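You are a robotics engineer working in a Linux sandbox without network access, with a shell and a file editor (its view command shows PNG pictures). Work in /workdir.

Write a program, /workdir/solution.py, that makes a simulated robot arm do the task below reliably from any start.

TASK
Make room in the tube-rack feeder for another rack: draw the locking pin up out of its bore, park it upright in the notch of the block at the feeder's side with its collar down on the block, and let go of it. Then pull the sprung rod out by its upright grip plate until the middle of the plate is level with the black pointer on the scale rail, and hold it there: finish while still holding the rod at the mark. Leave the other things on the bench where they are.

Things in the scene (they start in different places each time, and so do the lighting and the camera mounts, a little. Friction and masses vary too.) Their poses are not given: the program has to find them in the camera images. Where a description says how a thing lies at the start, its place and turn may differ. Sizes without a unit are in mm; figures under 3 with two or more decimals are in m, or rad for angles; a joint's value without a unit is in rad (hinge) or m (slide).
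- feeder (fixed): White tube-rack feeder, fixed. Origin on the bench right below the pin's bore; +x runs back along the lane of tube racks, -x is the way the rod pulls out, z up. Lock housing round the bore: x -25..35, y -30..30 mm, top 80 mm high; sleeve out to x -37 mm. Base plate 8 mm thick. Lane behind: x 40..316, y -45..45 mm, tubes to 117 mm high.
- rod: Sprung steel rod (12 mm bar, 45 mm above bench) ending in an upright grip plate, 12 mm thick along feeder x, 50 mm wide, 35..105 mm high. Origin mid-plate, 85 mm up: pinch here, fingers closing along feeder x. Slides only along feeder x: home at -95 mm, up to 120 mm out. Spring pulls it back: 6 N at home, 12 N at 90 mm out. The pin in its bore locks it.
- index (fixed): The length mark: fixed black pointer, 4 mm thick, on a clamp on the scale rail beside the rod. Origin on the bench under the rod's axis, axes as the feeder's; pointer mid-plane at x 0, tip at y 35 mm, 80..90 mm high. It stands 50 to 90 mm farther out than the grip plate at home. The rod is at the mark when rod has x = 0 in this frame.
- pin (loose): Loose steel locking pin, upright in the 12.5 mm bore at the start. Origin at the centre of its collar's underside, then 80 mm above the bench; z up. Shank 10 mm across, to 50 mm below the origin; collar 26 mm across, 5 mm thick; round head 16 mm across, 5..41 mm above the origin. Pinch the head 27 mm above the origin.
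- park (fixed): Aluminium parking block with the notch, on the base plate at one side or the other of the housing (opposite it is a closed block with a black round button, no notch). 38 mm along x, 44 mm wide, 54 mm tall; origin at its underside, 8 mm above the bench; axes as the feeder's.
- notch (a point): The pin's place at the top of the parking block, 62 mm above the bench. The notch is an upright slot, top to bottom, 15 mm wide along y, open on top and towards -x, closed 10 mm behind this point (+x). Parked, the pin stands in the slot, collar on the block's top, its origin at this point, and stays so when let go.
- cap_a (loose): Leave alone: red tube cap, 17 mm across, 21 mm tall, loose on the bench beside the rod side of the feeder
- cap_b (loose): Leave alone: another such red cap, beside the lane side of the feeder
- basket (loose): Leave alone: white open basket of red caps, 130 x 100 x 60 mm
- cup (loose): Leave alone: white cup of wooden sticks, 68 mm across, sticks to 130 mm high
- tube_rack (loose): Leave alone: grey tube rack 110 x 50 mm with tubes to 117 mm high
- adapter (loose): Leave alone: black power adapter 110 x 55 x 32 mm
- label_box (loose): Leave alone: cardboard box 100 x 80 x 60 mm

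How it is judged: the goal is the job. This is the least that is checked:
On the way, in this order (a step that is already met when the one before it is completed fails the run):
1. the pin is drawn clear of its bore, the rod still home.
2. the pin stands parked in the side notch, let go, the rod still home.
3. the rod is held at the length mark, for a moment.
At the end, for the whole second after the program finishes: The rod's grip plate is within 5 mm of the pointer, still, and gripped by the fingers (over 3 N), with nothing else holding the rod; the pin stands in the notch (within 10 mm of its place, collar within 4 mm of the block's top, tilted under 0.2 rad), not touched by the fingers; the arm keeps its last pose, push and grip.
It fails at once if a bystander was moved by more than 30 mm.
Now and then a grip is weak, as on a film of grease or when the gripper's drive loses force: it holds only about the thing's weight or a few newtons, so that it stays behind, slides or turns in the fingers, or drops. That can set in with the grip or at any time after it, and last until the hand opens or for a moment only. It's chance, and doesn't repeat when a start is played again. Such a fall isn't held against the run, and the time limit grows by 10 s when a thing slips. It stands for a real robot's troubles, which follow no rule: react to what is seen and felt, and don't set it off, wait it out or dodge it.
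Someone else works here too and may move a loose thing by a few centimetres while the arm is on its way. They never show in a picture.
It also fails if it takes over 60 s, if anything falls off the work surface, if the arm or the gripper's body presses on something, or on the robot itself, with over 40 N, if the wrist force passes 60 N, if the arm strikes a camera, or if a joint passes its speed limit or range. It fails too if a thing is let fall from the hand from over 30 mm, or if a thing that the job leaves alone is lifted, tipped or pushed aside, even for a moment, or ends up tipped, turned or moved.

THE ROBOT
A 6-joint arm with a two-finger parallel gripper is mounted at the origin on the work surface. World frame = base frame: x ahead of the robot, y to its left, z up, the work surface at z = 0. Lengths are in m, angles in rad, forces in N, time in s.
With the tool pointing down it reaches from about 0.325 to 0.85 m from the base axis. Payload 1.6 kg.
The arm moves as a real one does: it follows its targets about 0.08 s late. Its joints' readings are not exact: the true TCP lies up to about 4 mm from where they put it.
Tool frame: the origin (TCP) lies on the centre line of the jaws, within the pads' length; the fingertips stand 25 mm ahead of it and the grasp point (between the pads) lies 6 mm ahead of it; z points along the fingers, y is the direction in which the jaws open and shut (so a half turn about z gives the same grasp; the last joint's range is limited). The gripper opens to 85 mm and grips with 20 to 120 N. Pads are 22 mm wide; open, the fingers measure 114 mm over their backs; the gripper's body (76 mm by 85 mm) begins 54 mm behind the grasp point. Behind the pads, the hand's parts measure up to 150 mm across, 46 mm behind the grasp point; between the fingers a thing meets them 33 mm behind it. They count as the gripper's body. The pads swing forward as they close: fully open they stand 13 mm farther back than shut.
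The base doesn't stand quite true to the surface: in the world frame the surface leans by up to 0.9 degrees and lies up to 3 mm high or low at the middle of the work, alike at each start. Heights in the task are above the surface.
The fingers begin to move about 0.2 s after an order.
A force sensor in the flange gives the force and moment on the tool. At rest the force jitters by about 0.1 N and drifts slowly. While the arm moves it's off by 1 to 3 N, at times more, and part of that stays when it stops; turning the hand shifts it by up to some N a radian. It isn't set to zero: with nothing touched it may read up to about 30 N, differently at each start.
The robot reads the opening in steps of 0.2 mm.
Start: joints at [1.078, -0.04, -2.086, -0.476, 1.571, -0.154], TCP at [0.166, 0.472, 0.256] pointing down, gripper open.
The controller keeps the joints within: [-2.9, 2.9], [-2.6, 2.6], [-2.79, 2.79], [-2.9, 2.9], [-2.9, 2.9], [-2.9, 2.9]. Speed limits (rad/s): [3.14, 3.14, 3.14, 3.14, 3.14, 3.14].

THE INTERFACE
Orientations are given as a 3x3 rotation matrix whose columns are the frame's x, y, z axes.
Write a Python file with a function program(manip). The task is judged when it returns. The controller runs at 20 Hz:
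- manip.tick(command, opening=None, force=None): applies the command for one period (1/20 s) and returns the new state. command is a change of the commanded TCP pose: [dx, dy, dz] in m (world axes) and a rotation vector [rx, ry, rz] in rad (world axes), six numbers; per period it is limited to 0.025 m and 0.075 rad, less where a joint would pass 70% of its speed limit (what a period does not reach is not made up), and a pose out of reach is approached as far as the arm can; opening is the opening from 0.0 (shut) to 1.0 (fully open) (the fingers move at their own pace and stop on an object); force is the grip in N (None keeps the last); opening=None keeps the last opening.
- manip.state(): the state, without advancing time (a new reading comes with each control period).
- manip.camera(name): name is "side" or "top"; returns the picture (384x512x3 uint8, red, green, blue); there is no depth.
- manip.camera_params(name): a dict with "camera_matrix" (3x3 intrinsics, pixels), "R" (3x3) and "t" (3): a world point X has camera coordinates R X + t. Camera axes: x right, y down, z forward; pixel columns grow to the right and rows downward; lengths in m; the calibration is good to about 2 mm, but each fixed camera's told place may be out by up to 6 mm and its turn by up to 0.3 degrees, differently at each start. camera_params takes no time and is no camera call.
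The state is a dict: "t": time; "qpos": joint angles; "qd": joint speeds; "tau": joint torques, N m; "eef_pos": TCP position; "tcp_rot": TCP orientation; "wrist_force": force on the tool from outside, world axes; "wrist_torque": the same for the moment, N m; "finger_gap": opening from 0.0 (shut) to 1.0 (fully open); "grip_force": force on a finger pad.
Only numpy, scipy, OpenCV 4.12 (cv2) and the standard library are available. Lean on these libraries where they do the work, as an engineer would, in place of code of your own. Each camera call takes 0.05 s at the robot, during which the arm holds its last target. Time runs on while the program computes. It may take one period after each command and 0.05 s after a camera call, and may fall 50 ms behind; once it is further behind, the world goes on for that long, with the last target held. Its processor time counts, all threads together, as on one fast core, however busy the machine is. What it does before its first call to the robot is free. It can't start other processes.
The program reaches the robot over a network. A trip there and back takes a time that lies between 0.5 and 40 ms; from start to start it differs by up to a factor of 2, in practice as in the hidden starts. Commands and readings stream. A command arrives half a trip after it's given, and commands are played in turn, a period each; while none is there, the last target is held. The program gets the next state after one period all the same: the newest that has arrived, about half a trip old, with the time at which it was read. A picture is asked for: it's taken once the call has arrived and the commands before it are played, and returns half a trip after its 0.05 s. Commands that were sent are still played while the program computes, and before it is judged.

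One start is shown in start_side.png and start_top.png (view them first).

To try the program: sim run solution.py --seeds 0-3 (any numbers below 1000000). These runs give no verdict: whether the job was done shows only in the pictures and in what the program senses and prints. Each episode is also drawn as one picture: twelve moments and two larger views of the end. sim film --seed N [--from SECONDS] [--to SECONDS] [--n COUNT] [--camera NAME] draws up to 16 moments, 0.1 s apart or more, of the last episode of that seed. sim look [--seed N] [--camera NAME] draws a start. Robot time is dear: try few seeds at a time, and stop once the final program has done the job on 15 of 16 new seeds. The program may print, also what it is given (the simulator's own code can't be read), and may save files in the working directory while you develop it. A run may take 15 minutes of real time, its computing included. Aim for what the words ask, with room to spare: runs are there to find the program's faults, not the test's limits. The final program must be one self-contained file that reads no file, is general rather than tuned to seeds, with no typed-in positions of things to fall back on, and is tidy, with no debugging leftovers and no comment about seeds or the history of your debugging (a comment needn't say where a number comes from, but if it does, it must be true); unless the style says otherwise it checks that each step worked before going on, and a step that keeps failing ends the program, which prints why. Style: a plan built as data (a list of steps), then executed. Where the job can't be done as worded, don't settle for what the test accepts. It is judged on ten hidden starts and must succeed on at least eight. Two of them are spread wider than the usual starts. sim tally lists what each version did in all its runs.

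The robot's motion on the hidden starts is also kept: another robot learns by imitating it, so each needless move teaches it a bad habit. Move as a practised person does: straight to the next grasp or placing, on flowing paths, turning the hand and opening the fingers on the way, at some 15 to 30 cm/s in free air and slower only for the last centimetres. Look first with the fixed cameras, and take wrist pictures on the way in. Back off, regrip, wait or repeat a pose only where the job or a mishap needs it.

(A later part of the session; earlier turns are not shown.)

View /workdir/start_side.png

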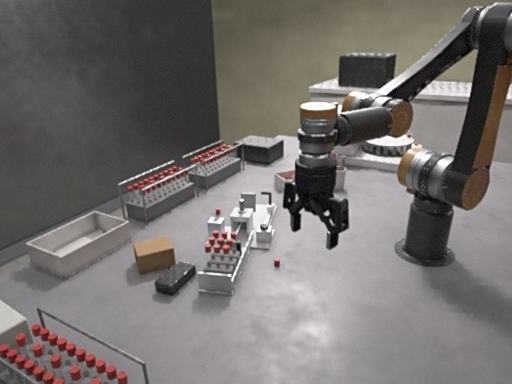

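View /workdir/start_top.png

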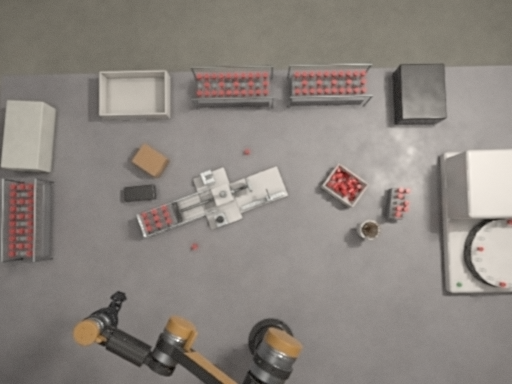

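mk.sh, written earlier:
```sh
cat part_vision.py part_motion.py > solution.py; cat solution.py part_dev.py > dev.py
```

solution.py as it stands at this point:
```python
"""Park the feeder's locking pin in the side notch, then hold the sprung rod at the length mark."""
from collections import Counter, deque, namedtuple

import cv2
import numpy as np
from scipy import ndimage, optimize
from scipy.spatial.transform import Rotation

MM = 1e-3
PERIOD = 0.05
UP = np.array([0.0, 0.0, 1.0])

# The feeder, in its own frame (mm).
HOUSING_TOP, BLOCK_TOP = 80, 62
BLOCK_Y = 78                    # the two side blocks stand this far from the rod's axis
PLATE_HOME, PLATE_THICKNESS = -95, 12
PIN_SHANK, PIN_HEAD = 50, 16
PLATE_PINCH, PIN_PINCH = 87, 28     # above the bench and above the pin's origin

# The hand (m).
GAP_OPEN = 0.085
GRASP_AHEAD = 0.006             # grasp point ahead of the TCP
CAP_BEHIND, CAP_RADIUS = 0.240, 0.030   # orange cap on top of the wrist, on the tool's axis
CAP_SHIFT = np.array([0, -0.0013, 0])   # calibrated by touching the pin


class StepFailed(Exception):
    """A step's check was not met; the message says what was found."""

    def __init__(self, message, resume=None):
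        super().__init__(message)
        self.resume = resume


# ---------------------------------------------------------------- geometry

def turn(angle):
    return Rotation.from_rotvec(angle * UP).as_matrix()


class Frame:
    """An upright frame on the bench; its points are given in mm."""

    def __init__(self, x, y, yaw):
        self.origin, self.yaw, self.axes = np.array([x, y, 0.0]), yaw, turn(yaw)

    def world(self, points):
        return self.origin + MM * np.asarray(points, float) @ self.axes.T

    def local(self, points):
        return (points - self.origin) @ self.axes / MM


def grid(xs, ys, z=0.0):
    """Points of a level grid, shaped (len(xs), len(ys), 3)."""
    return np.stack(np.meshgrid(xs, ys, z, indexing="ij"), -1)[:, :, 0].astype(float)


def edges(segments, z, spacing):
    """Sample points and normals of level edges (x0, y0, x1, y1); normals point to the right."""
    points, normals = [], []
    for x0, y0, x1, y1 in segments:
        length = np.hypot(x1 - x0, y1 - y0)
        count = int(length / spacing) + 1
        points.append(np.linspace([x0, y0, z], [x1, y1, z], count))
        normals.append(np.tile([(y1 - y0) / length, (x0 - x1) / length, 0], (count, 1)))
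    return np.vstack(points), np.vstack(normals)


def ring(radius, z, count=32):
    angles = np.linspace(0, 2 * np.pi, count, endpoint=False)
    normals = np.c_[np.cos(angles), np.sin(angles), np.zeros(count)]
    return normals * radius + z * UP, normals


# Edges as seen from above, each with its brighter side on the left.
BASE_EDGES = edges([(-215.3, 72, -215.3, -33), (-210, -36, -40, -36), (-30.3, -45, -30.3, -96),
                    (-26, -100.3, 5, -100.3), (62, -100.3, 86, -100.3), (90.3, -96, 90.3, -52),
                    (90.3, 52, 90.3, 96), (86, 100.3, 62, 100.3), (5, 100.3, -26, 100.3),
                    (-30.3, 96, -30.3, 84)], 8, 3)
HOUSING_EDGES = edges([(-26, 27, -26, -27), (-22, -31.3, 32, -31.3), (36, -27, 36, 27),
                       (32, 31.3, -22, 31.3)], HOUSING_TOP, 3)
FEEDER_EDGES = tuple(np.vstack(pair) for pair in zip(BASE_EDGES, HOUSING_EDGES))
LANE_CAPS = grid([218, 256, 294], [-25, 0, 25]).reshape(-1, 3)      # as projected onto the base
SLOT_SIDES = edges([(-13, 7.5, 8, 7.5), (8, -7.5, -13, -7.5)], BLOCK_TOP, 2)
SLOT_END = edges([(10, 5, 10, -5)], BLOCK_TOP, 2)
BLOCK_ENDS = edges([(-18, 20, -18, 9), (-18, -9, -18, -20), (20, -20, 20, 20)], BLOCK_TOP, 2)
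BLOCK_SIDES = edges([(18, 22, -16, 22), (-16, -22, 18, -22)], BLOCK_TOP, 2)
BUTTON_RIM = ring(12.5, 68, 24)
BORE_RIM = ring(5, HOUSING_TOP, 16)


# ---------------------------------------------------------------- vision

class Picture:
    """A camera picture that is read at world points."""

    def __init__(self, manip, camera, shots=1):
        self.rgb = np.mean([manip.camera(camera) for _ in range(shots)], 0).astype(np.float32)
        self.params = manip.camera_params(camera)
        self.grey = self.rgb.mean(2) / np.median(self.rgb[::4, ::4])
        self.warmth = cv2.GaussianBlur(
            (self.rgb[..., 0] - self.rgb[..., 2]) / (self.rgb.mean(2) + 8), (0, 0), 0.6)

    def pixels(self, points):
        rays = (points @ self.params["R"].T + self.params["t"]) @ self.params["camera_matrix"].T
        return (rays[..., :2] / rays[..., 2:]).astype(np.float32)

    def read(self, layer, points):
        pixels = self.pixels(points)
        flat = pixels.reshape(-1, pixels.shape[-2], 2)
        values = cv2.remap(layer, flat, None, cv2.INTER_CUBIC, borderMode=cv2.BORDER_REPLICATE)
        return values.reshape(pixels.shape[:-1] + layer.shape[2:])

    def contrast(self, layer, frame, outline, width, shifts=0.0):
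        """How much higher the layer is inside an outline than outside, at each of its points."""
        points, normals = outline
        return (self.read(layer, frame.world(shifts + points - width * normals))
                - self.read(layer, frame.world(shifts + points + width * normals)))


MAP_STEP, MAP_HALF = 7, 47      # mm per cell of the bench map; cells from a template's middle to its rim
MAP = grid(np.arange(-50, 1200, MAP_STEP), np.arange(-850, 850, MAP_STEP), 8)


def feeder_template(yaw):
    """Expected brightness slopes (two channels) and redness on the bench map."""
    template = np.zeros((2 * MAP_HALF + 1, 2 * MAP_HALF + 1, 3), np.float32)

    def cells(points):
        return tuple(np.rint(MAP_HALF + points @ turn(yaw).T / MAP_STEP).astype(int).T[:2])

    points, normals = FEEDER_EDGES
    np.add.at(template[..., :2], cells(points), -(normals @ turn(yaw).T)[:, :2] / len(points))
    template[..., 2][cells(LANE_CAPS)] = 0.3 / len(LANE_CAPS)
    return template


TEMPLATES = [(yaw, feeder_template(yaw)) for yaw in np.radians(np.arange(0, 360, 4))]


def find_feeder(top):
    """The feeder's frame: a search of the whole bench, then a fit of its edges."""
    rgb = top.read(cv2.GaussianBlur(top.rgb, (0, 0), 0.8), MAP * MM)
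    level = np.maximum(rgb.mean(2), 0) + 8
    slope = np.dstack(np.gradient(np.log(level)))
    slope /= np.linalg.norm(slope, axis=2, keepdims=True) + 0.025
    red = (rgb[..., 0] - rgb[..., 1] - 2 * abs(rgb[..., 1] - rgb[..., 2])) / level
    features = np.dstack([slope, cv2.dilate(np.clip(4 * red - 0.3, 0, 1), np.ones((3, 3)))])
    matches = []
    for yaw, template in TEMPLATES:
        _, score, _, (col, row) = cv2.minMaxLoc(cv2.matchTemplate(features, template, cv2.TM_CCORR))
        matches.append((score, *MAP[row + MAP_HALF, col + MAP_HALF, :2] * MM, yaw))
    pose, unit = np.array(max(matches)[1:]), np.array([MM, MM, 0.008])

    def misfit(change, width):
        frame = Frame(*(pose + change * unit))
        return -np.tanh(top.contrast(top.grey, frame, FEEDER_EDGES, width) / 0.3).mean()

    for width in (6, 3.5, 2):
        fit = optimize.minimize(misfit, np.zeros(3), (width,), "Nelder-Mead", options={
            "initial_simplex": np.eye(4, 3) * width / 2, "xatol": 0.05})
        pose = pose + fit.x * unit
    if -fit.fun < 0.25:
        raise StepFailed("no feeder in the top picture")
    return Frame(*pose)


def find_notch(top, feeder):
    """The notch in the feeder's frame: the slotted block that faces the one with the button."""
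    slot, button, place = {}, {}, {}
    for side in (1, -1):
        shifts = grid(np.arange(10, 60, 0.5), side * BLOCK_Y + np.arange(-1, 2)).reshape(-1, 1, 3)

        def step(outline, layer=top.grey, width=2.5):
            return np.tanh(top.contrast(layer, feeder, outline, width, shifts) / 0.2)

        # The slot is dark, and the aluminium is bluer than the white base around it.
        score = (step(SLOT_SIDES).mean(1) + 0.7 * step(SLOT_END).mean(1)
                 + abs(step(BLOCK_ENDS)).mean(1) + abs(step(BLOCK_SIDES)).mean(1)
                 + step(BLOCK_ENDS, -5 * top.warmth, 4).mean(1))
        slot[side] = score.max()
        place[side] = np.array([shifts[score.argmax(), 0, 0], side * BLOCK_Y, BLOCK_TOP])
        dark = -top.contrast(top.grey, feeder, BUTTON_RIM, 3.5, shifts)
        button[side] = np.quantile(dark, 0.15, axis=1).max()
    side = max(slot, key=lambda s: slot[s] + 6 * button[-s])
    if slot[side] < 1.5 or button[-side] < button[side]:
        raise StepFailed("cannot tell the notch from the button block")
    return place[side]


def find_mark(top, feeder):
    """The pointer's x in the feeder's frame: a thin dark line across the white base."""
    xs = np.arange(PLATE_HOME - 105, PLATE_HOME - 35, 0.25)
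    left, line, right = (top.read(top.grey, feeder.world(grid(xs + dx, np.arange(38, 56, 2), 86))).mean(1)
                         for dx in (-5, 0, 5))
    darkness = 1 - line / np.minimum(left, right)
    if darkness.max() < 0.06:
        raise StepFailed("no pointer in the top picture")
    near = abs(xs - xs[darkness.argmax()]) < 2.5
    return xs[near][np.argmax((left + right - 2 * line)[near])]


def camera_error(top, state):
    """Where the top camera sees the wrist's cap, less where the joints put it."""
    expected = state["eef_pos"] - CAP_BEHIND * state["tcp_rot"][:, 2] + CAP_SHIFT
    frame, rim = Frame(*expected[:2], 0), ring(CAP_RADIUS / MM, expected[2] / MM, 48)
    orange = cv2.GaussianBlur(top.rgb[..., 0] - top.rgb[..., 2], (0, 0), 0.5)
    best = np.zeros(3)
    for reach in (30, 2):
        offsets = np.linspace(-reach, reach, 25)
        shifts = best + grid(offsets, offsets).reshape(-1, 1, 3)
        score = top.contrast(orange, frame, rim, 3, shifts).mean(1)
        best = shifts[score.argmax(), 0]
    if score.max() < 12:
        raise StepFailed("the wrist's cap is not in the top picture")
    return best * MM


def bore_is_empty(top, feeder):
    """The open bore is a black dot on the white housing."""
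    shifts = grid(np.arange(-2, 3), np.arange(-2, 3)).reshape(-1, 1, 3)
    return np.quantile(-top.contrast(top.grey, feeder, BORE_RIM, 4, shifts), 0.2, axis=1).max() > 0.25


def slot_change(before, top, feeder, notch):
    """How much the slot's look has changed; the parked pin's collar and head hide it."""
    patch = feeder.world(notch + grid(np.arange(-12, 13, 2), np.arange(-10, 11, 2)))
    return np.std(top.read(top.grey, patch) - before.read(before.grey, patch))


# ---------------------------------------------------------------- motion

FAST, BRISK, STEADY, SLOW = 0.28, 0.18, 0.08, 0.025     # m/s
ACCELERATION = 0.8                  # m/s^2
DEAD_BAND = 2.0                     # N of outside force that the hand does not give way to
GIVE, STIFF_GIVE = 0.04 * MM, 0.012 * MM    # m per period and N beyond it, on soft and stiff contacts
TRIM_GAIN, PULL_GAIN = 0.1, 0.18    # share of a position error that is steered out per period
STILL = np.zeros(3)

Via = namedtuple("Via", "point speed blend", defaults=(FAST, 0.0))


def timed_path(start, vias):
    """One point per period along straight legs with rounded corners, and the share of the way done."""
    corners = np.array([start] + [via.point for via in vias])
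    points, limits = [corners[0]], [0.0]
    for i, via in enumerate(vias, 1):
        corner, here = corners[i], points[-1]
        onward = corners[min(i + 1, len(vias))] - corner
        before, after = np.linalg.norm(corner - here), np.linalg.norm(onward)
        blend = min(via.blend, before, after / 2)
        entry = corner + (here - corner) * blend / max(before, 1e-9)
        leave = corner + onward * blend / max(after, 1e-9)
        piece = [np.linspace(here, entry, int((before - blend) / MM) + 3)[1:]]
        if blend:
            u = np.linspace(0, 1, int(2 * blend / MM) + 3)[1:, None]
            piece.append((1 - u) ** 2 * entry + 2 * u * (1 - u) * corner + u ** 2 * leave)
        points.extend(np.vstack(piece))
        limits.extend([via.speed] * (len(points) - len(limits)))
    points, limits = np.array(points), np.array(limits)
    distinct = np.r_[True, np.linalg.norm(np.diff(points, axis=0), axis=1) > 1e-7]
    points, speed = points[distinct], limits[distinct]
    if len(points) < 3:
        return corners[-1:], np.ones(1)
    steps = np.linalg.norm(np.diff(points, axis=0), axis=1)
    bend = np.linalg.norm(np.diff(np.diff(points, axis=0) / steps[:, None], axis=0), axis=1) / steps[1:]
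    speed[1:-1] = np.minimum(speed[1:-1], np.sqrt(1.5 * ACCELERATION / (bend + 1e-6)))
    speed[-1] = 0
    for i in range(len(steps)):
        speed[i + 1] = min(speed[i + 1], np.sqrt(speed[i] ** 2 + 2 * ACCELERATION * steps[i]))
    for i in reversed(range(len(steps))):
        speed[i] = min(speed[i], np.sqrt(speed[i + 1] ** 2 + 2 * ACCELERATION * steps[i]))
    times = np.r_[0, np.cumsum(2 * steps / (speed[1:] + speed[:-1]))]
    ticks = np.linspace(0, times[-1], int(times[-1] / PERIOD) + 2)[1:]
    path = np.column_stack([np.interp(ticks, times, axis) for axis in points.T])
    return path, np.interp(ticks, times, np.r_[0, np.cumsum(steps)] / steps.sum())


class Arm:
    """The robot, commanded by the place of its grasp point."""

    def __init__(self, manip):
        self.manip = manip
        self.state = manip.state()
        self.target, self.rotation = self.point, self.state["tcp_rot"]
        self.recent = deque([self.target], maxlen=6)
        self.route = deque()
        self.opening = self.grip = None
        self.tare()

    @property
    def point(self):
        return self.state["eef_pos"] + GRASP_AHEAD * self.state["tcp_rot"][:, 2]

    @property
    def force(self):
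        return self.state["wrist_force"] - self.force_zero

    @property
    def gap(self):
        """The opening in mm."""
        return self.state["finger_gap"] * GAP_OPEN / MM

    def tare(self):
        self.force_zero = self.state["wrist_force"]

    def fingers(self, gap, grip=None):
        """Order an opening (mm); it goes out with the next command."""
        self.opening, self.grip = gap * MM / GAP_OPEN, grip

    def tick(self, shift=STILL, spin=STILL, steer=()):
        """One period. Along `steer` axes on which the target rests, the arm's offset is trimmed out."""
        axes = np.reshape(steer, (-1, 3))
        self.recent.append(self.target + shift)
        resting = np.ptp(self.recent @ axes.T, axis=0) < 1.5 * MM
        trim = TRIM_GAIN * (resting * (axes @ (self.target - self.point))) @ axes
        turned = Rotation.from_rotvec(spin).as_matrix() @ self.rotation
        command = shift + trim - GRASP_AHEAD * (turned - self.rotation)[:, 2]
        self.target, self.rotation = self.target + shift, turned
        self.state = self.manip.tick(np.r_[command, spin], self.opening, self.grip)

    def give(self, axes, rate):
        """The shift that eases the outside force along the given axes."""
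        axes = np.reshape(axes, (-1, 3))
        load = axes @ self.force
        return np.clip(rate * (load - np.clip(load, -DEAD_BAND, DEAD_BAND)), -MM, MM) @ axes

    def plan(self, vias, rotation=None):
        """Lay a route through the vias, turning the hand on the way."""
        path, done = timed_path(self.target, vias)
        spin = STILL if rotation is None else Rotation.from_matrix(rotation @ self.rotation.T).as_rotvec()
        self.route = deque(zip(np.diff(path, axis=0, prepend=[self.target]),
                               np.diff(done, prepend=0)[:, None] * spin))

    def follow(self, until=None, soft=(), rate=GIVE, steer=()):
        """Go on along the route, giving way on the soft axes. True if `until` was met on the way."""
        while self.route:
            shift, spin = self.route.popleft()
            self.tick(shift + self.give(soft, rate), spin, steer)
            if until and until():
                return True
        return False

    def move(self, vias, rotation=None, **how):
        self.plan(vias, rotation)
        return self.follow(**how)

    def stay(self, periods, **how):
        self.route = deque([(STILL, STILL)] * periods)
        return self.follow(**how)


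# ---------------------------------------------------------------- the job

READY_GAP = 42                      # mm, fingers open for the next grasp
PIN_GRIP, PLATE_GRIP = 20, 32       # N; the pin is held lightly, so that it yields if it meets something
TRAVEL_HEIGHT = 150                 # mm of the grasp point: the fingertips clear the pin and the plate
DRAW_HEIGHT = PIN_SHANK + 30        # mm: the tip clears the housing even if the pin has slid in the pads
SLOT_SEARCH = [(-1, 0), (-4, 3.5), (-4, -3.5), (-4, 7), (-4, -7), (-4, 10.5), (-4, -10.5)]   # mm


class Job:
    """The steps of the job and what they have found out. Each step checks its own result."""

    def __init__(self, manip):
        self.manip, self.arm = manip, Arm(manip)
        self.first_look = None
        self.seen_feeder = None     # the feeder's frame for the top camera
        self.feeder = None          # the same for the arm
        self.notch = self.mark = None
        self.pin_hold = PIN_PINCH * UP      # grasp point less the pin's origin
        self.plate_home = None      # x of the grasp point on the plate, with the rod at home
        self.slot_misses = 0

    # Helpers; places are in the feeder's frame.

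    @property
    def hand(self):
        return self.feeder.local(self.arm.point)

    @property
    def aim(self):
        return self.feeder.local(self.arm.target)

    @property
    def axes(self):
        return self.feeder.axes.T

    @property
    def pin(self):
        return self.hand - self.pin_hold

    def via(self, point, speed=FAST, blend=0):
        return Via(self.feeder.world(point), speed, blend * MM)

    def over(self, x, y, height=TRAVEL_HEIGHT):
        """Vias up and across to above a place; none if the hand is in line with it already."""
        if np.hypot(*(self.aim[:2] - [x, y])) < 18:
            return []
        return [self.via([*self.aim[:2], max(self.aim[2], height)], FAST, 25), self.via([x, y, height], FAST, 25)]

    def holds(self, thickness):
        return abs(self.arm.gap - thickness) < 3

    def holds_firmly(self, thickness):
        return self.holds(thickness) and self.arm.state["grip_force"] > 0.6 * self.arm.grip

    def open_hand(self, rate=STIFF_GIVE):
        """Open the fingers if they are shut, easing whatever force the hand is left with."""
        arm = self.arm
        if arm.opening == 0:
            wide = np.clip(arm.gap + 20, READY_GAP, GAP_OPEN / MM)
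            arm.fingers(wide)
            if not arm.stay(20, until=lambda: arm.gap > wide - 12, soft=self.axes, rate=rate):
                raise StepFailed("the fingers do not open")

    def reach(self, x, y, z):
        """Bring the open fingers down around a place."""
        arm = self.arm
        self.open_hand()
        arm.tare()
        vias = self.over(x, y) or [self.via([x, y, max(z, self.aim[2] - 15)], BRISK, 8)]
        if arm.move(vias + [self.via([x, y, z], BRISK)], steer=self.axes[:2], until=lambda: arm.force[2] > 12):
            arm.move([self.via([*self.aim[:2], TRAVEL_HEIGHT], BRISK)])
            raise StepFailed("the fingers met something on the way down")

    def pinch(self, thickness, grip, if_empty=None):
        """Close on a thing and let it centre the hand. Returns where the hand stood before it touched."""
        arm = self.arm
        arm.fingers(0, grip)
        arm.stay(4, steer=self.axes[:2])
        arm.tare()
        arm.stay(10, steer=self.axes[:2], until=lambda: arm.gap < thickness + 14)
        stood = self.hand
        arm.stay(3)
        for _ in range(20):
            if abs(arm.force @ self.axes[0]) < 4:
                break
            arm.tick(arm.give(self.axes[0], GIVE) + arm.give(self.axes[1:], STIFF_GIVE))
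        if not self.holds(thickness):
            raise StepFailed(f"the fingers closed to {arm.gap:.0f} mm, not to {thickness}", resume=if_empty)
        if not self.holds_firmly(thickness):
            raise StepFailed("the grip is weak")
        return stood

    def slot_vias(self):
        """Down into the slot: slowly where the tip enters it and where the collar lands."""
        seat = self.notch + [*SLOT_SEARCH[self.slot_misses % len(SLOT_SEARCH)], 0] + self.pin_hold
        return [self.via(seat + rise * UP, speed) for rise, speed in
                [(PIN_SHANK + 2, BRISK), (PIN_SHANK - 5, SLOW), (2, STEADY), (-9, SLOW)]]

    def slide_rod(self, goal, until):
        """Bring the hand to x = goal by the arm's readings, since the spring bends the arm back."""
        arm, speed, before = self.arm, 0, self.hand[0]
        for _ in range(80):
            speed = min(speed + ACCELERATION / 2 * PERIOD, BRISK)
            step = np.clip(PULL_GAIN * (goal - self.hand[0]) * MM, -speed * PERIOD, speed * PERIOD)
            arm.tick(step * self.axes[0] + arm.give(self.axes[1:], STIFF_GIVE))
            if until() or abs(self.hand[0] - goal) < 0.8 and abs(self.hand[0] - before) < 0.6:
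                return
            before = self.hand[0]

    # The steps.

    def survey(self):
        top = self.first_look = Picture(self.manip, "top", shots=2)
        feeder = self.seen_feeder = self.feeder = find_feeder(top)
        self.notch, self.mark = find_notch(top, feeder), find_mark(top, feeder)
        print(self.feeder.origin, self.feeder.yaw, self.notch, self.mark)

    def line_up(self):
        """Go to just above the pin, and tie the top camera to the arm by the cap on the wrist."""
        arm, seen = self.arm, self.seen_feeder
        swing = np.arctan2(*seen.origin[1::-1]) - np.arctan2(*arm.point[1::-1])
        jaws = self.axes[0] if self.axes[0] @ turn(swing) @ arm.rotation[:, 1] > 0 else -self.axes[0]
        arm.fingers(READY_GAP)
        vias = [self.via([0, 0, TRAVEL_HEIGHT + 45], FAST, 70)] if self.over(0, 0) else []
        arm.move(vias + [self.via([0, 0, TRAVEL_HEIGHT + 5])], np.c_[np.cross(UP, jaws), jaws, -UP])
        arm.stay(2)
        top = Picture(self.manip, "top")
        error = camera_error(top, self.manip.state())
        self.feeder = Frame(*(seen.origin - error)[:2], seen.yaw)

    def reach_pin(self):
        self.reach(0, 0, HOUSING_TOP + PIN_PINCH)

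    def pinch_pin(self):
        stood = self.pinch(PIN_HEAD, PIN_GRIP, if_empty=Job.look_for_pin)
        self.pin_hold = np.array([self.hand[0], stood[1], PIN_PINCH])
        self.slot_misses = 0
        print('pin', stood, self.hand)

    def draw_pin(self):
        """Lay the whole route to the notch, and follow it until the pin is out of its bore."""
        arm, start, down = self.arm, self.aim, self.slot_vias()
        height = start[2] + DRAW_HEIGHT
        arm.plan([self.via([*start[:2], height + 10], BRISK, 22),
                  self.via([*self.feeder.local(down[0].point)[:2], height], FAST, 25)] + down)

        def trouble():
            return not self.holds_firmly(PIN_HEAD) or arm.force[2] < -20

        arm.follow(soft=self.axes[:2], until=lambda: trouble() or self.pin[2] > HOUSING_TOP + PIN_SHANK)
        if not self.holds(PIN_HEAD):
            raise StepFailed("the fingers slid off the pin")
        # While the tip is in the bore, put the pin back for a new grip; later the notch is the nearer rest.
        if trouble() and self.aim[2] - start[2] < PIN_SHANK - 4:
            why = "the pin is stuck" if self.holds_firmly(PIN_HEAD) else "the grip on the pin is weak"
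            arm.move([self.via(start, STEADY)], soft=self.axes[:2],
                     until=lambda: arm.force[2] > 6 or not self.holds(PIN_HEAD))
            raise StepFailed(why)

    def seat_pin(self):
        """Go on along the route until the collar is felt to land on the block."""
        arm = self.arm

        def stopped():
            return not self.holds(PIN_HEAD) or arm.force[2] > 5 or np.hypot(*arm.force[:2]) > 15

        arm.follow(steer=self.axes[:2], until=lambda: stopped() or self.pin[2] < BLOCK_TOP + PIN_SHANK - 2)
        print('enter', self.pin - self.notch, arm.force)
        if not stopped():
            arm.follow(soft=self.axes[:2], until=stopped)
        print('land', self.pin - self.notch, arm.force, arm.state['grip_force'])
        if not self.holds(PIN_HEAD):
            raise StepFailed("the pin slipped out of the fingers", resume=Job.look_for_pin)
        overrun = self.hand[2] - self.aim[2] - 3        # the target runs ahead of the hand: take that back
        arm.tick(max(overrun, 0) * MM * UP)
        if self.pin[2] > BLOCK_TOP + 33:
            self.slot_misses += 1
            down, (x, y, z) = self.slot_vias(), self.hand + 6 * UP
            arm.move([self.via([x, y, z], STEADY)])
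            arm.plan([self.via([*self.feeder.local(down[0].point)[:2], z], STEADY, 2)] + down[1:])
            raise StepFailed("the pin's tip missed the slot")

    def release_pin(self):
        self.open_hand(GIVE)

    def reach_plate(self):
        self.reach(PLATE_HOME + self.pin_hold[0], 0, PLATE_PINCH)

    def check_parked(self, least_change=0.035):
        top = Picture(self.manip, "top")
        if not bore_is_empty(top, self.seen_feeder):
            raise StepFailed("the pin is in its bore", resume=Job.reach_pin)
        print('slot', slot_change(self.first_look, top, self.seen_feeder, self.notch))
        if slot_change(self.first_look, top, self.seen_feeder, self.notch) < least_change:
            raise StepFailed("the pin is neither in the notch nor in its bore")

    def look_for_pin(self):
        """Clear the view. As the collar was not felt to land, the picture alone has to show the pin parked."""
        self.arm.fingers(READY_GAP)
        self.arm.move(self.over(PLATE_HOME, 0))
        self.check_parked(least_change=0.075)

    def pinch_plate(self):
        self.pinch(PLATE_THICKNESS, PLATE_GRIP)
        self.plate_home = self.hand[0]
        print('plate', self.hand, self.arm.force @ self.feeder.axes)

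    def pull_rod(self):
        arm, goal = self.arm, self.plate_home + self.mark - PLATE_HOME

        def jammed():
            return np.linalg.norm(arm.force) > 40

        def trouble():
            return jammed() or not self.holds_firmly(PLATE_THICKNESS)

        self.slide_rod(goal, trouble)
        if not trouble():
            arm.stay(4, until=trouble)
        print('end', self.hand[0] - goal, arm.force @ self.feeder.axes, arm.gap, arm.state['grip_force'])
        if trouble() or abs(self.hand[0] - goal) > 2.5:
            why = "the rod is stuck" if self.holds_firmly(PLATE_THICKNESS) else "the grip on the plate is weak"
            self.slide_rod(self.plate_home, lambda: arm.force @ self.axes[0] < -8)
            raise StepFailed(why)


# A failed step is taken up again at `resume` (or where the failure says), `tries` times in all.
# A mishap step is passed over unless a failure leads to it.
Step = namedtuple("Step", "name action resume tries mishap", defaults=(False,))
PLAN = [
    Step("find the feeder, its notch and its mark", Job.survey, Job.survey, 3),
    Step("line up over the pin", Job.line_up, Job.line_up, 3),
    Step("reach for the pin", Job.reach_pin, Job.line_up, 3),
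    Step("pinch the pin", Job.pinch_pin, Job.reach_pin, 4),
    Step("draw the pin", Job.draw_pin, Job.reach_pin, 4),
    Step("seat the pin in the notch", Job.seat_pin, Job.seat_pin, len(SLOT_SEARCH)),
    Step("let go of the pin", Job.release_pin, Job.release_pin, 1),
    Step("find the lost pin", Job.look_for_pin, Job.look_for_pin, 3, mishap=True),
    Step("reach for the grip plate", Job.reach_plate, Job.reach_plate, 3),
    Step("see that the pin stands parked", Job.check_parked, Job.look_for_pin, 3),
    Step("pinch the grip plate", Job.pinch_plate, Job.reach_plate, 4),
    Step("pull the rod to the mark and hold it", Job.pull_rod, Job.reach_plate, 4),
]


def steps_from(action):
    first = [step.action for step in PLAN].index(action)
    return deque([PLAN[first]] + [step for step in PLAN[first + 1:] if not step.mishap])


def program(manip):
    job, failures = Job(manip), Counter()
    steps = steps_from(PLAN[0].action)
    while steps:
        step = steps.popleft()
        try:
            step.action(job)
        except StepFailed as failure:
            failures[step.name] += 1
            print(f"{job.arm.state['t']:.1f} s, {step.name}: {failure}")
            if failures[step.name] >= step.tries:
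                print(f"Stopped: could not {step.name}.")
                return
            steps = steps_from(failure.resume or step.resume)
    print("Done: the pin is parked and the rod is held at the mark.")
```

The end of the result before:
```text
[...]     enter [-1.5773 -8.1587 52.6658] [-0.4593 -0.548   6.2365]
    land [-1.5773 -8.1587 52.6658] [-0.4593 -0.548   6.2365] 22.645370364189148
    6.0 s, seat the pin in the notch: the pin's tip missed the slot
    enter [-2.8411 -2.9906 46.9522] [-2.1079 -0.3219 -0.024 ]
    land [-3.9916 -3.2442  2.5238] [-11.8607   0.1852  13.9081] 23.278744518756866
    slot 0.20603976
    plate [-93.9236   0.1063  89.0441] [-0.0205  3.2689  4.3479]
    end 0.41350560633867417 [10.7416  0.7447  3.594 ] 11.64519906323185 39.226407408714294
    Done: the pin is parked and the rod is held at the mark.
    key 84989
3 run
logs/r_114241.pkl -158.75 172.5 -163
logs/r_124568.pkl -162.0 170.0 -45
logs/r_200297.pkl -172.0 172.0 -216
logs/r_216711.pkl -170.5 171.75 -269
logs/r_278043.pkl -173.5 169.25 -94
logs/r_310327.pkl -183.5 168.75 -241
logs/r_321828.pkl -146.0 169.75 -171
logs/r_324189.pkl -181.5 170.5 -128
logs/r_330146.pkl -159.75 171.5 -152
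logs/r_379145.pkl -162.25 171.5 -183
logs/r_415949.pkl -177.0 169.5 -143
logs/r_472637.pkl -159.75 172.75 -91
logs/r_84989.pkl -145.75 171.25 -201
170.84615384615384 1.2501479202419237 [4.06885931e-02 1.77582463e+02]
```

```bash
cd /workdir; python3 - <<'E'
import re
s=open('part_motion.py').read()
s=re.sub(r"^ +print\((self\.feeder|'(pin|enter|land|slot|plate|end)').*\n","",s,flags=re.M)
s=s.replace('''            raise StepFailed(why)


# A failed''','''            raise StepFailed(why)
        print(f"Rod drawn {self.plate_home - self.hand[0]:.1f} mm of {PLATE_HOME - self.mark:.1f} mm, "
              f"held with {arm.state['grip_force']:.0f} N.")


# A failed''')
open('part_motion.py','w').write(s)
E
sh mk.sh; python3 -m pyflakes solution.py 2>&1 | head; awk 'length>115' solution.py; sed -n '/- motion/,$p' solution.py
```

```text
solution.py:6:1: 'scipy.ndimage' imported but unused
# ---------------------------------------------------------------- motion

FAST, BRISK, STEADY, SLOW = 0.28, 0.18, 0.08, 0.025     # m/s
ACCELERATION = 0.8                  # m/s^2
DEAD_BAND = 2.0                     # N of outside force that the hand does not give way to
GIVE, STIFF_GIVE = 0.04 * MM, 0.012 * MM    # m per period and N beyond it, on soft and stiff contacts
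TRIM_GAIN, PULL_GAIN = 0.1, 0.18    # share of a position error that is steered out per period
STILL = np.zeros(3)

Via = namedtuple("Via", "point speed blend", defaults=(FAST, 0.0))


def timed_path(start, vias):
    """One point per period along straight legs with rounded corners, and the share of the way done."""
    corners = np.array([start] + [via.point for via in vias])
    points, limits = [corners[0]], [0.0]
    for i, via in enumerate(vias, 1):
        corner, here = corners[i], points[-1]
        onward = corners[min(i + 1, len(vias))] - corner
        before, after = np.linalg.norm(corner - here), np.linalg.norm(onward)
        blend = min(via.blend, before, after / 2)
        entry = corner + (here - corner) * blend / max(before, 1e-9)
        leave = corner + onward * blend / max(after, 1e-9)
        piece = [np.linspace(here, entry, int((before - blend) / MM) + 3)[1:]]
        if blend:
            u = np.linspace(0, 1, int(2 * blend / MM) + 3)[1:, None]
            piece.append((1 - u) ** 2 * entry + 2 * u * (1 - u) * corner + u ** 2 * leave)
        points.extend(np.vstack(piece))
        limits.extend([via.speed] * (len(points) - len(limits)))
    points, limits = np.array(points), np.array(limits)
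    distinct = np.r_[True, np.linalg.norm(np.diff(points, axis=0), axis=1) > 1e-7]
    points, speed = points[distinct], limits[distinct]
    if len(points) < 3:
        return corners[-1:], np.ones(1)
    steps = np.linalg.norm(np.diff(points, axis=0), axis=1)
    bend = np.linalg.norm(np.diff(np.diff(points, axis=0) / steps[:, None], axis=0), axis=1) / steps[1:]
    speed[1:-1] = np.minimum(speed[1:-1], np.sqrt(1.5 * ACCELERATION / (bend + 1e-6)))
    speed[-1] = 0
    for i in range(len(steps)):
        speed[i + 1] = min(speed[i + 1], np.sqrt(speed[i] ** 2 + 2 * ACCELERATION * steps[i]))
    for i in reversed(range(len(steps))):
        speed[i] = min(speed[i], np.sqrt(speed[i + 1] ** 2 + 2 * ACCELERATION * steps[i]))
    times = np.r_[0, np.cumsum(2 * steps / (speed[1:] + speed[:-1]))]
    ticks = np.linspace(0, times[-1], int(times[-1] / PERIOD) + 2)[1:]
    path = np.column_stack([np.interp(ticks, times, axis) for axis in points.T])
    return path, np.interp(ticks, times, np.r_[0, np.cumsum(steps)] / steps.sum())


class Arm:
    """The robot, commanded by the place of its grasp point."""

    def __init__(self, manip):
        self.manip = manip
        self.state = manip.state()
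        self.target, self.rotation = self.point, self.state["tcp_rot"]
        self.recent = deque([self.target], maxlen=6)
        self.route = deque()
        self.opening = self.grip = None
        self.tare()

    @property
    def point(self):
        return self.state["eef_pos"] + GRASP_AHEAD * self.state["tcp_rot"][:, 2]

    @property
    def force(self):
        return self.state["wrist_force"] - self.force_zero

    @property
    def gap(self):
        """The opening in mm."""
        return self.state["finger_gap"] * GAP_OPEN / MM

    def tare(self):
        self.force_zero = self.state["wrist_force"]

    def fingers(self, gap, grip=None):
        """Order an opening (mm); it goes out with the next command."""
        self.opening, self.grip = gap * MM / GAP_OPEN, grip

    def tick(self, shift=STILL, spin=STILL, steer=()):
        """One period. Along `steer` axes on which the target rests, the arm's offset is trimmed out."""
        axes = np.reshape(steer, (-1, 3))
        self.recent.append(self.target + shift)
        resting = np.ptp(self.recent @ axes.T, axis=0) < 1.5 * MM
        trim = TRIM_GAIN * (resting * (axes @ (self.target - self.point))) @ axes
        turned = Rotation.from_rotvec(spin).as_matrix() @ self.rotation
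        command = shift + trim - GRASP_AHEAD * (turned - self.rotation)[:, 2]
        self.target, self.rotation = self.target + shift, turned
        self.state = self.manip.tick(np.r_[command, spin], self.opening, self.grip)

    def give(self, axes, rate):
        """The shift that eases the outside force along the given axes."""
        axes = np.reshape(axes, (-1, 3))
        load = axes @ self.force
        return np.clip(rate * (load - np.clip(load, -DEAD_BAND, DEAD_BAND)), -MM, MM) @ axes

    def plan(self, vias, rotation=None):
        """Lay a route through the vias, turning the hand on the way."""
        path, done = timed_path(self.target, vias)
        spin = STILL if rotation is None else Rotation.from_matrix(rotation @ self.rotation.T).as_rotvec()
        self.route = deque(zip(np.diff(path, axis=0, prepend=[self.target]),
                               np.diff(done, prepend=0)[:, None] * spin))

    def follow(self, until=None, soft=(), rate=GIVE, steer=()):
        """Go on along the route, giving way on the soft axes. True if `until` was met on the way."""
        while self.route:
            shift, spin = self.route.popleft()
            self.tick(shift + self.give(soft, rate), spin, steer)
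            if until and until():
                return True
        return False

    def move(self, vias, rotation=None, **how):
        self.plan(vias, rotation)
        return self.follow(**how)

    def stay(self, periods, **how):
        self.route = deque([(STILL, STILL)] * periods)
        return self.follow(**how)


# ---------------------------------------------------------------- the job

READY_GAP = 42                      # mm, fingers open for the next grasp
PIN_GRIP, PLATE_GRIP = 20, 32       # N; the pin is held lightly, so that it yields if it meets something
TRAVEL_HEIGHT = 150                 # mm of the grasp point: the fingertips clear the pin and the plate
DRAW_HEIGHT = PIN_SHANK + 30        # mm: the tip clears the housing even if the pin has slid in the pads
SLOT_SEARCH = [(-1, 0), (-4, 3.5), (-4, -3.5), (-4, 7), (-4, -7), (-4, 10.5), (-4, -10.5)]   # mm


class Job:
    """The steps of the job and what they have found out. Each step checks its own result."""

    def __init__(self, manip):
        self.manip, self.arm = manip, Arm(manip)
        self.first_look = None
        self.seen_feeder = None     # the feeder's frame for the top camera
        self.feeder = None          # the same for the arm
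        self.notch = self.mark = None
        self.pin_hold = PIN_PINCH * UP      # grasp point less the pin's origin
        self.plate_home = None      # x of the grasp point on the plate, with the rod at home
        self.slot_misses = 0

    # Helpers; places are in the feeder's frame.

    @property
    def hand(self):
        return self.feeder.local(self.arm.point)

    @property
    def aim(self):
        return self.feeder.local(self.arm.target)

    @property
    def axes(self):
        return self.feeder.axes.T

    @property
    def pin(self):
        return self.hand - self.pin_hold

    def via(self, point, speed=FAST, blend=0):
        return Via(self.feeder.world(point), speed, blend * MM)

    def over(self, x, y, height=TRAVEL_HEIGHT):
        """Vias up and across to above a place; none if the hand is in line with it already."""
        if np.hypot(*(self.aim[:2] - [x, y])) < 18:
            return []
        return [self.via([*self.aim[:2], max(self.aim[2], height)], FAST, 25), self.via([x, y, height], FAST, 25)]

    def holds(self, thickness):
        return abs(self.arm.gap - thickness) < 3

    def holds_firmly(self, thickness):
        return self.holds(thickness) and self.arm.state["grip_force"] > 0.6 * self.arm.grip

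    def open_hand(self, rate=STIFF_GIVE):
        """Open the fingers if they are shut, easing whatever force the hand is left with."""
        arm = self.arm
        if arm.opening == 0:
            wide = np.clip(arm.gap + 20, READY_GAP, GAP_OPEN / MM)
            arm.fingers(wide)
            if not arm.stay(20, until=lambda: arm.gap > wide - 12, soft=self.axes, rate=rate):
                raise StepFailed("the fingers do not open")

    def reach(self, x, y, z):
        """Bring the open fingers down around a place."""
        arm = self.arm
        self.open_hand()
        arm.tare()
        vias = self.over(x, y) or [self.via([x, y, max(z, self.aim[2] - 15)], BRISK, 8)]
        if arm.move(vias + [self.via([x, y, z], BRISK)], steer=self.axes[:2], until=lambda: arm.force[2] > 12):
            arm.move([self.via([*self.aim[:2], TRAVEL_HEIGHT], BRISK)])
            raise StepFailed("the fingers met something on the way down")

    def pinch(self, thickness, grip, if_empty=None):
        """Close on a thing and let it centre the hand. Returns where the hand stood before it touched."""
        arm = self.arm
        arm.fingers(0, grip)
        arm.stay(4, steer=self.axes[:2])
        arm.tare()
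        arm.stay(10, steer=self.axes[:2], until=lambda: arm.gap < thickness + 14)
        stood = self.hand
        arm.stay(3)
        for _ in range(20):
            if abs(arm.force @ self.axes[0]) < 4:
                break
            arm.tick(arm.give(self.axes[0], GIVE) + arm.give(self.axes[1:], STIFF_GIVE))
        if not self.holds(thickness):
            raise StepFailed(f"the fingers closed to {arm.gap:.0f} mm, not to {thickness}", resume=if_empty)
        if not self.holds_firmly(thickness):
            raise StepFailed("the grip is weak")
        return stood

    def slot_vias(self):
        """Down into the slot: slowly where the tip enters it and where the collar lands."""
        seat = self.notch + [*SLOT_SEARCH[self.slot_misses % len(SLOT_SEARCH)], 0] + self.pin_hold
        return [self.via(seat + rise * UP, speed) for rise, speed in
                [(PIN_SHANK + 2, BRISK), (PIN_SHANK - 5, SLOW), (2, STEADY), (-9, SLOW)]]

    def slide_rod(self, goal, until):
        """Bring the hand to x = goal by the arm's readings, since the spring bends the arm back."""
        arm, speed, before = self.arm, 0, self.hand[0]
        for _ in range(80):
            speed = min(speed + ACCELERATION / 2 * PERIOD, BRISK)
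            step = np.clip(PULL_GAIN * (goal - self.hand[0]) * MM, -speed * PERIOD, speed * PERIOD)
            arm.tick(step * self.axes[0] + arm.give(self.axes[1:], STIFF_GIVE))
            if until() or abs(self.hand[0] - goal) < 0.8 and abs(self.hand[0] - before) < 0.6:
                return
            before = self.hand[0]

    # The steps.

    def survey(self):
        top = self.first_look = Picture(self.manip, "top", shots=2)
        feeder = self.seen_feeder = self.feeder = find_feeder(top)
        self.notch, self.mark = find_notch(top, feeder), find_mark(top, feeder)

    def line_up(self):
        """Go to just above the pin, and tie the top camera to the arm by the cap on the wrist."""
        arm, seen = self.arm, self.seen_feeder
        swing = np.arctan2(*seen.origin[1::-1]) - np.arctan2(*arm.point[1::-1])
        jaws = self.axes[0] if self.axes[0] @ turn(swing) @ arm.rotation[:, 1] > 0 else -self.axes[0]
        arm.fingers(READY_GAP)
        vias = [self.via([0, 0, TRAVEL_HEIGHT + 45], FAST, 70)] if self.over(0, 0) else []
        arm.move(vias + [self.via([0, 0, TRAVEL_HEIGHT + 5])], np.c_[np.cross(UP, jaws), jaws, -UP])
        arm.stay(2)
        top = Picture(self.manip, "top")
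        error = camera_error(top, self.manip.state())
        self.feeder = Frame(*(seen.origin - error)[:2], seen.yaw)

    def reach_pin(self):
        self.reach(0, 0, HOUSING_TOP + PIN_PINCH)

    def pinch_pin(self):
        stood = self.pinch(PIN_HEAD, PIN_GRIP, if_empty=Job.look_for_pin)
        self.pin_hold = np.array([self.hand[0], stood[1], PIN_PINCH])
        self.slot_misses = 0

    def draw_pin(self):
        """Lay the whole route to the notch, and follow it until the pin is out of its bore."""
        arm, start, down = self.arm, self.aim, self.slot_vias()
        height = start[2] + DRAW_HEIGHT
        arm.plan([self.via([*start[:2], height + 10], BRISK, 22),
                  self.via([*self.feeder.local(down[0].point)[:2], height], FAST, 25)] + down)

        def trouble():
            return not self.holds_firmly(PIN_HEAD) or arm.force[2] < -20

        arm.follow(soft=self.axes[:2], until=lambda: trouble() or self.pin[2] > HOUSING_TOP + PIN_SHANK)
        if not self.holds(PIN_HEAD):
            raise StepFailed("the fingers slid off the pin")
        # While the tip is in the bore, put the pin back for a new grip; later the notch is the nearer rest.
        if trouble() and self.aim[2] - start[2] < PIN_SHANK - 4:
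            why = "the pin is stuck" if self.holds_firmly(PIN_HEAD) else "the grip on the pin is weak"
            arm.move([self.via(start, STEADY)], soft=self.axes[:2],
                     until=lambda: arm.force[2] > 6 or not self.holds(PIN_HEAD))
            raise StepFailed(why)

    def seat_pin(self):
        """Go on along the route until the collar is felt to land on the block."""
        arm = self.arm

        def stopped():
            return not self.holds(PIN_HEAD) or arm.force[2] > 5 or np.hypot(*arm.force[:2]) > 15

        arm.follow(steer=self.axes[:2], until=lambda: stopped() or self.pin[2] < BLOCK_TOP + PIN_SHANK - 2)
        if not stopped():
            arm.follow(soft=self.axes[:2], until=stopped)
        if not self.holds(PIN_HEAD):
            raise StepFailed("the pin slipped out of the fingers", resume=Job.look_for_pin)
        overrun = self.hand[2] - self.aim[2] - 3        # the target runs ahead of the hand: take that back
        arm.tick(max(overrun, 0) * MM * UP)
        if self.pin[2] > BLOCK_TOP + 33:
            self.slot_misses += 1
            down, (x, y, z) = self.slot_vias(), self.hand + 6 * UP
            arm.move([self.via([x, y, z], STEADY)])
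            arm.plan([self.via([*self.feeder.local(down[0].point)[:2], z], STEADY, 2)] + down[1:])
            raise StepFailed("the pin's tip missed the slot")

    def release_pin(self):
        self.open_hand(GIVE)

    def reach_plate(self):
        self.reach(PLATE_HOME + self.pin_hold[0], 0, PLATE_PINCH)

    def check_parked(self, least_change=0.035):
        top = Picture(self.manip, "top")
        if not bore_is_empty(top, self.seen_feeder):
            raise StepFailed("the pin is in its bore", resume=Job.reach_pin)
        if slot_change(self.first_look, top, self.seen_feeder, self.notch) < least_change:
            raise StepFailed("the pin is neither in the notch nor in its bore")

    def look_for_pin(self):
        """Clear the view. As the collar was not felt to land, the picture alone has to show the pin parked."""
        self.arm.fingers(READY_GAP)
        self.arm.move(self.over(PLATE_HOME, 0))
        self.check_parked(least_change=0.075)

    def pinch_plate(self):
        self.pinch(PLATE_THICKNESS, PLATE_GRIP)
        self.plate_home = self.hand[0]

    def pull_rod(self):
        arm, goal = self.arm, self.plate_home + self.mark - PLATE_HOME

        def jammed():
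            return np.linalg.norm(arm.force) > 40

        def trouble():
            return jammed() or not self.holds_firmly(PLATE_THICKNESS)

        self.slide_rod(goal, trouble)
        if not trouble():
            arm.stay(4, until=trouble)
        if trouble() or abs(self.hand[0] - goal) > 2.5:
            why = "the rod is stuck" if self.holds_firmly(PLATE_THICKNESS) else "the grip on the plate is weak"
            self.slide_rod(self.plate_home, lambda: arm.force @ self.axes[0] < -8)
            raise StepFailed(why)
        print(f"Rod drawn {self.plate_home - self.hand[0]:.1f} mm of {PLATE_HOME - self.mark:.1f} mm, "
              f"held with {arm.state['grip_force']:.0f} N.")


# A failed step is taken up again at `resume` (or where the failure says), `tries` times in all.
# A mishap step is passed over unless a failure leads to it.
Step = namedtuple("Step", "name action resume tries mishap", defaults=(False,))
PLAN = [
    Step("find the feeder, its notch and its mark", Job.survey, Job.survey, 3),
    Step("line up over the pin", Job.line_up, Job.line_up, 3),
    Step("reach for the pin", Job.reach_pin, Job.line_up, 3),
    Step("pinch the pin", Job.pinch_pin, Job.reach_pin, 4),
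    Step("draw the pin", Job.draw_pin, Job.reach_pin, 4),
    Step("seat the pin in the notch", Job.seat_pin, Job.seat_pin, len(SLOT_SEARCH)),
    Step("let go of the pin", Job.release_pin, Job.release_pin, 1),
    Step("find the lost pin", Job.look_for_pin, Job.look_for_pin, 3, mishap=True),
    Step("reach for the grip plate", Job.reach_plate, Job.reach_plate, 3),
    Step("see that the pin stands parked", Job.check_parked, Job.look_for_pin, 3),
    Step("pinch the grip plate", Job.pinch_plate, Job.reach_plate, 4),
    Step("pull the rod to the mark and hold it", Job.pull_rod, Job.reach_plate, 4),
]


def steps_from(action):
    first = [step.action for step in PLAN].index(action)
    return deque([PLAN[first]] + [step for step in PLAN[first + 1:] if not step.mishap])


def program(manip):
    job, failures = Job(manip), Counter()
    steps = steps_from(PLAN[0].action)
    while steps:
        step = steps.popleft()
        try:
            step.action(job)
        except StepFailed as failure:
            failures[step.name] += 1
            print(f"{job.arm.state['t']:.1f} s, {step.name}: {failure}")
            if failures[step.name] >= step.tries:
                print(f"Stopped: could not {step.name}.")
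                return
            steps = steps_from(failure.resume or step.resume)
    print("Done: the pin is parked and the rod is held at the mark.")
```

```bash
cd /workdir; python3 - <<'E'
v=open('part_vision.py').read().replace("from scipy import ndimage, optimize","from scipy import optimize")
open('part_vision.py','w').write(v)
s=open('part_motion.py').read()
def rep(a,b):
    global s
    assert s.count(a)==1,a
    s=s.replace(a,b)
rep('''        if not self.holds(PIN_HEAD):
            raise StepFailed("the pin slipped out of the fingers", resume=Job.look_for_pin)
        overrun = self.hand[2] - self.aim[2] - 3        # the target runs ahead of the hand: take that back
        arm.tick(max(overrun, 0) * MM * UP)
        if self.pin[2] > BLOCK_TOP + 33:
''','''        overrun = self.hand[2] - self.aim[2] - 3        # the target runs ahead of the hand: take that back
        arm.tick(max(overrun, 0) * MM * UP)
        missed = self.pin[2] > BLOCK_TOP + 33
        if not missed and self.pin[2] > BLOCK_TOP + 8:  # early: either the pin has slid, or it only brushed
            arm.move(self.slot_vias()[-1:], soft=self.axes[:2], until=stopped)
        if not self.holds(PIN_HEAD):
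            raise StepFailed("the pin slipped out of the fingers", resume=Job.look_for_pin)
        if missed:
''')
a=s.index("    def check_parked"); b=s.index("    def pinch_plate")
s=s[:a]+'''    def look_for_pin(self):
        """Clear the view. As the collar was not felt to land, the picture has to show the pin clearly."""
        self.arm.fingers(READY_GAP)
        self.arm.move(self.over(PLATE_HOME - 15, 0))
        top = Picture(self.manip, "top")
        if not bore_is_empty(top, self.seen_feeder):
            raise StepFailed("the pin is in its bore", resume=Job.reach_pin)
        if slot_change(self.first_look, top, self.seen_feeder, self.notch) < 0.075:
            raise StepFailed("the pin has fallen: it stands neither in the notch nor in its bore")

    def reach_plate(self):
        self.reach(PLATE_HOME + self.pin_hold[0], 0, PLATE_PINCH)

    def check_parked(self):
        if slot_change(self.first_look, Picture(self.manip, "top"), self.seen_feeder, self.notch) < 0.035:
            raise StepFailed("the notch looks empty")

'''+s[b:]
s=s.replace('''    def reach_plate(self):
        self.reach(PLATE_HOME + self.pin_hold[0], 0, PLATE_PINCH)

''','',1)
rep("find the lost pin","find the lost pin standing")
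open('part_motion.py','w').write(s)
E
sh mk.sh; python3 -m pyflakes solution.py; grep -c "def reach_plate" solution.py; sim run solution.py --seeds 100-107 | tee f1.txt
```

```text
1
seed 100: ran (11.62 s, 0.41 s of it while the program computed)
  peaks (forces smoothed over 0.04 s; joint_speed as a share of its limit): {'wrist_N': 12.9, 'joint_speed': 0.27}
  printed:
    Rod drawn 51.7 mm of 51.8 mm, held with 38 N.
    Done: the pin is parked and the rod is held at the mark.
seed 101: ran (11.4 s, 0.39 s of it while the program computed)
  peaks (forces smoothed over 0.04 s; joint_speed as a share of its limit): {'wrist_N': 12.71, 'joint_speed': 0.22}
  printed:
    Rod drawn 76.6 mm of 77.0 mm, held with 38 N.
    Done: the pin is parked and the rod is held at the mark.
seed 102: ran (11.55 s, 0.39 s of it while the program computed)
  peaks (forces smoothed over 0.04 s; joint_speed as a share of its limit): {'wrist_N': 19.37, 'joint_speed': 0.29}
  printed:
    Rod drawn 62.7 mm of 63.0 mm, held with 39 N.
    Done: the pin is parked and the rod is held at the mark.
seed 103: ran (12.12 s, 0.41 s of it while the program computed)
  peaks (forces smoothed over 0.04 s; joint_speed as a share of its limit): {'wrist_N': 21.82, 'joint_speed': 0.25}
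  printed:
    Rod drawn 55.4 mm of 56.0 mm, held with 42 N.
    Done: the pin is parked and the rod is held at the mark.
seed 104: ran (11.77 s, 0.41 s of it while the program computed)
  peaks (forces smoothed over 0.04 s; joint_speed as a share of its limit): {'wrist_N': 18.35, 'joint_speed': 0.25}
  printed:
    Rod drawn 74.3 mm of 74.5 mm, held with 38 N.
    Done: the pin is parked and the rod is held at the mark.
seed 105: ran (13.62 s, 0.41 s of it while the program computed)
  peaks (forces smoothed over 0.04 s; joint_speed as a share of its limit): {'wrist_N': 16.0, 'joint_speed': 0.21}
  printed:
    4.6 s, pinch the pin: the grip is weak
    Rod drawn 74.5 mm of 74.8 mm, held with 40 N.
    Done: the pin is parked and the rod is held at the mark.
seed 106: ran (11.74 s, 0.4 s of it while the program computed)
  peaks (forces smoothed over 0.04 s; joint_speed as a share of its limit): {'wrist_N': 11.72, 'joint_speed': 0.23}
  printed:
    Rod drawn 52.0 mm of 52.5 mm, held with 38 N.
    Done: the pin is parked and the rod is held at the mark.
seed 107: ran (11.26 s, 0.39 s of it while the program computed)
  peaks (forces smoothed over 0.04 s; joint_speed as a share of its limit): {'wrist_N': 12.95, 'joint_speed': 0.22}
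  printed:
    Rod drawn 68.7 mm of 69.0 mm, held with 37 N.
    Done: the pin is parked and the rod is held at the mark.
seed 100 drawn, picture: /workdir/pics/film_74_100.png
seed 101 drawn, picture: /workdir/pics/film_74_101.png
seed 102 drawn, picture: /workdir/pics/film_74_102.png
seed 103 drawn, picture: /workdir/pics/film_74_103.png
seed 104 drawn, picture: /workdir/pics/film_74_104.png
seed 105 drawn, picture: /workdir/pics/film_74_105.png
seed 106 drawn, picture: /workdir/pics/film_74_106.png
seed 107 drawn, picture: /workdir/pics/film_74_107.png
8 run
```

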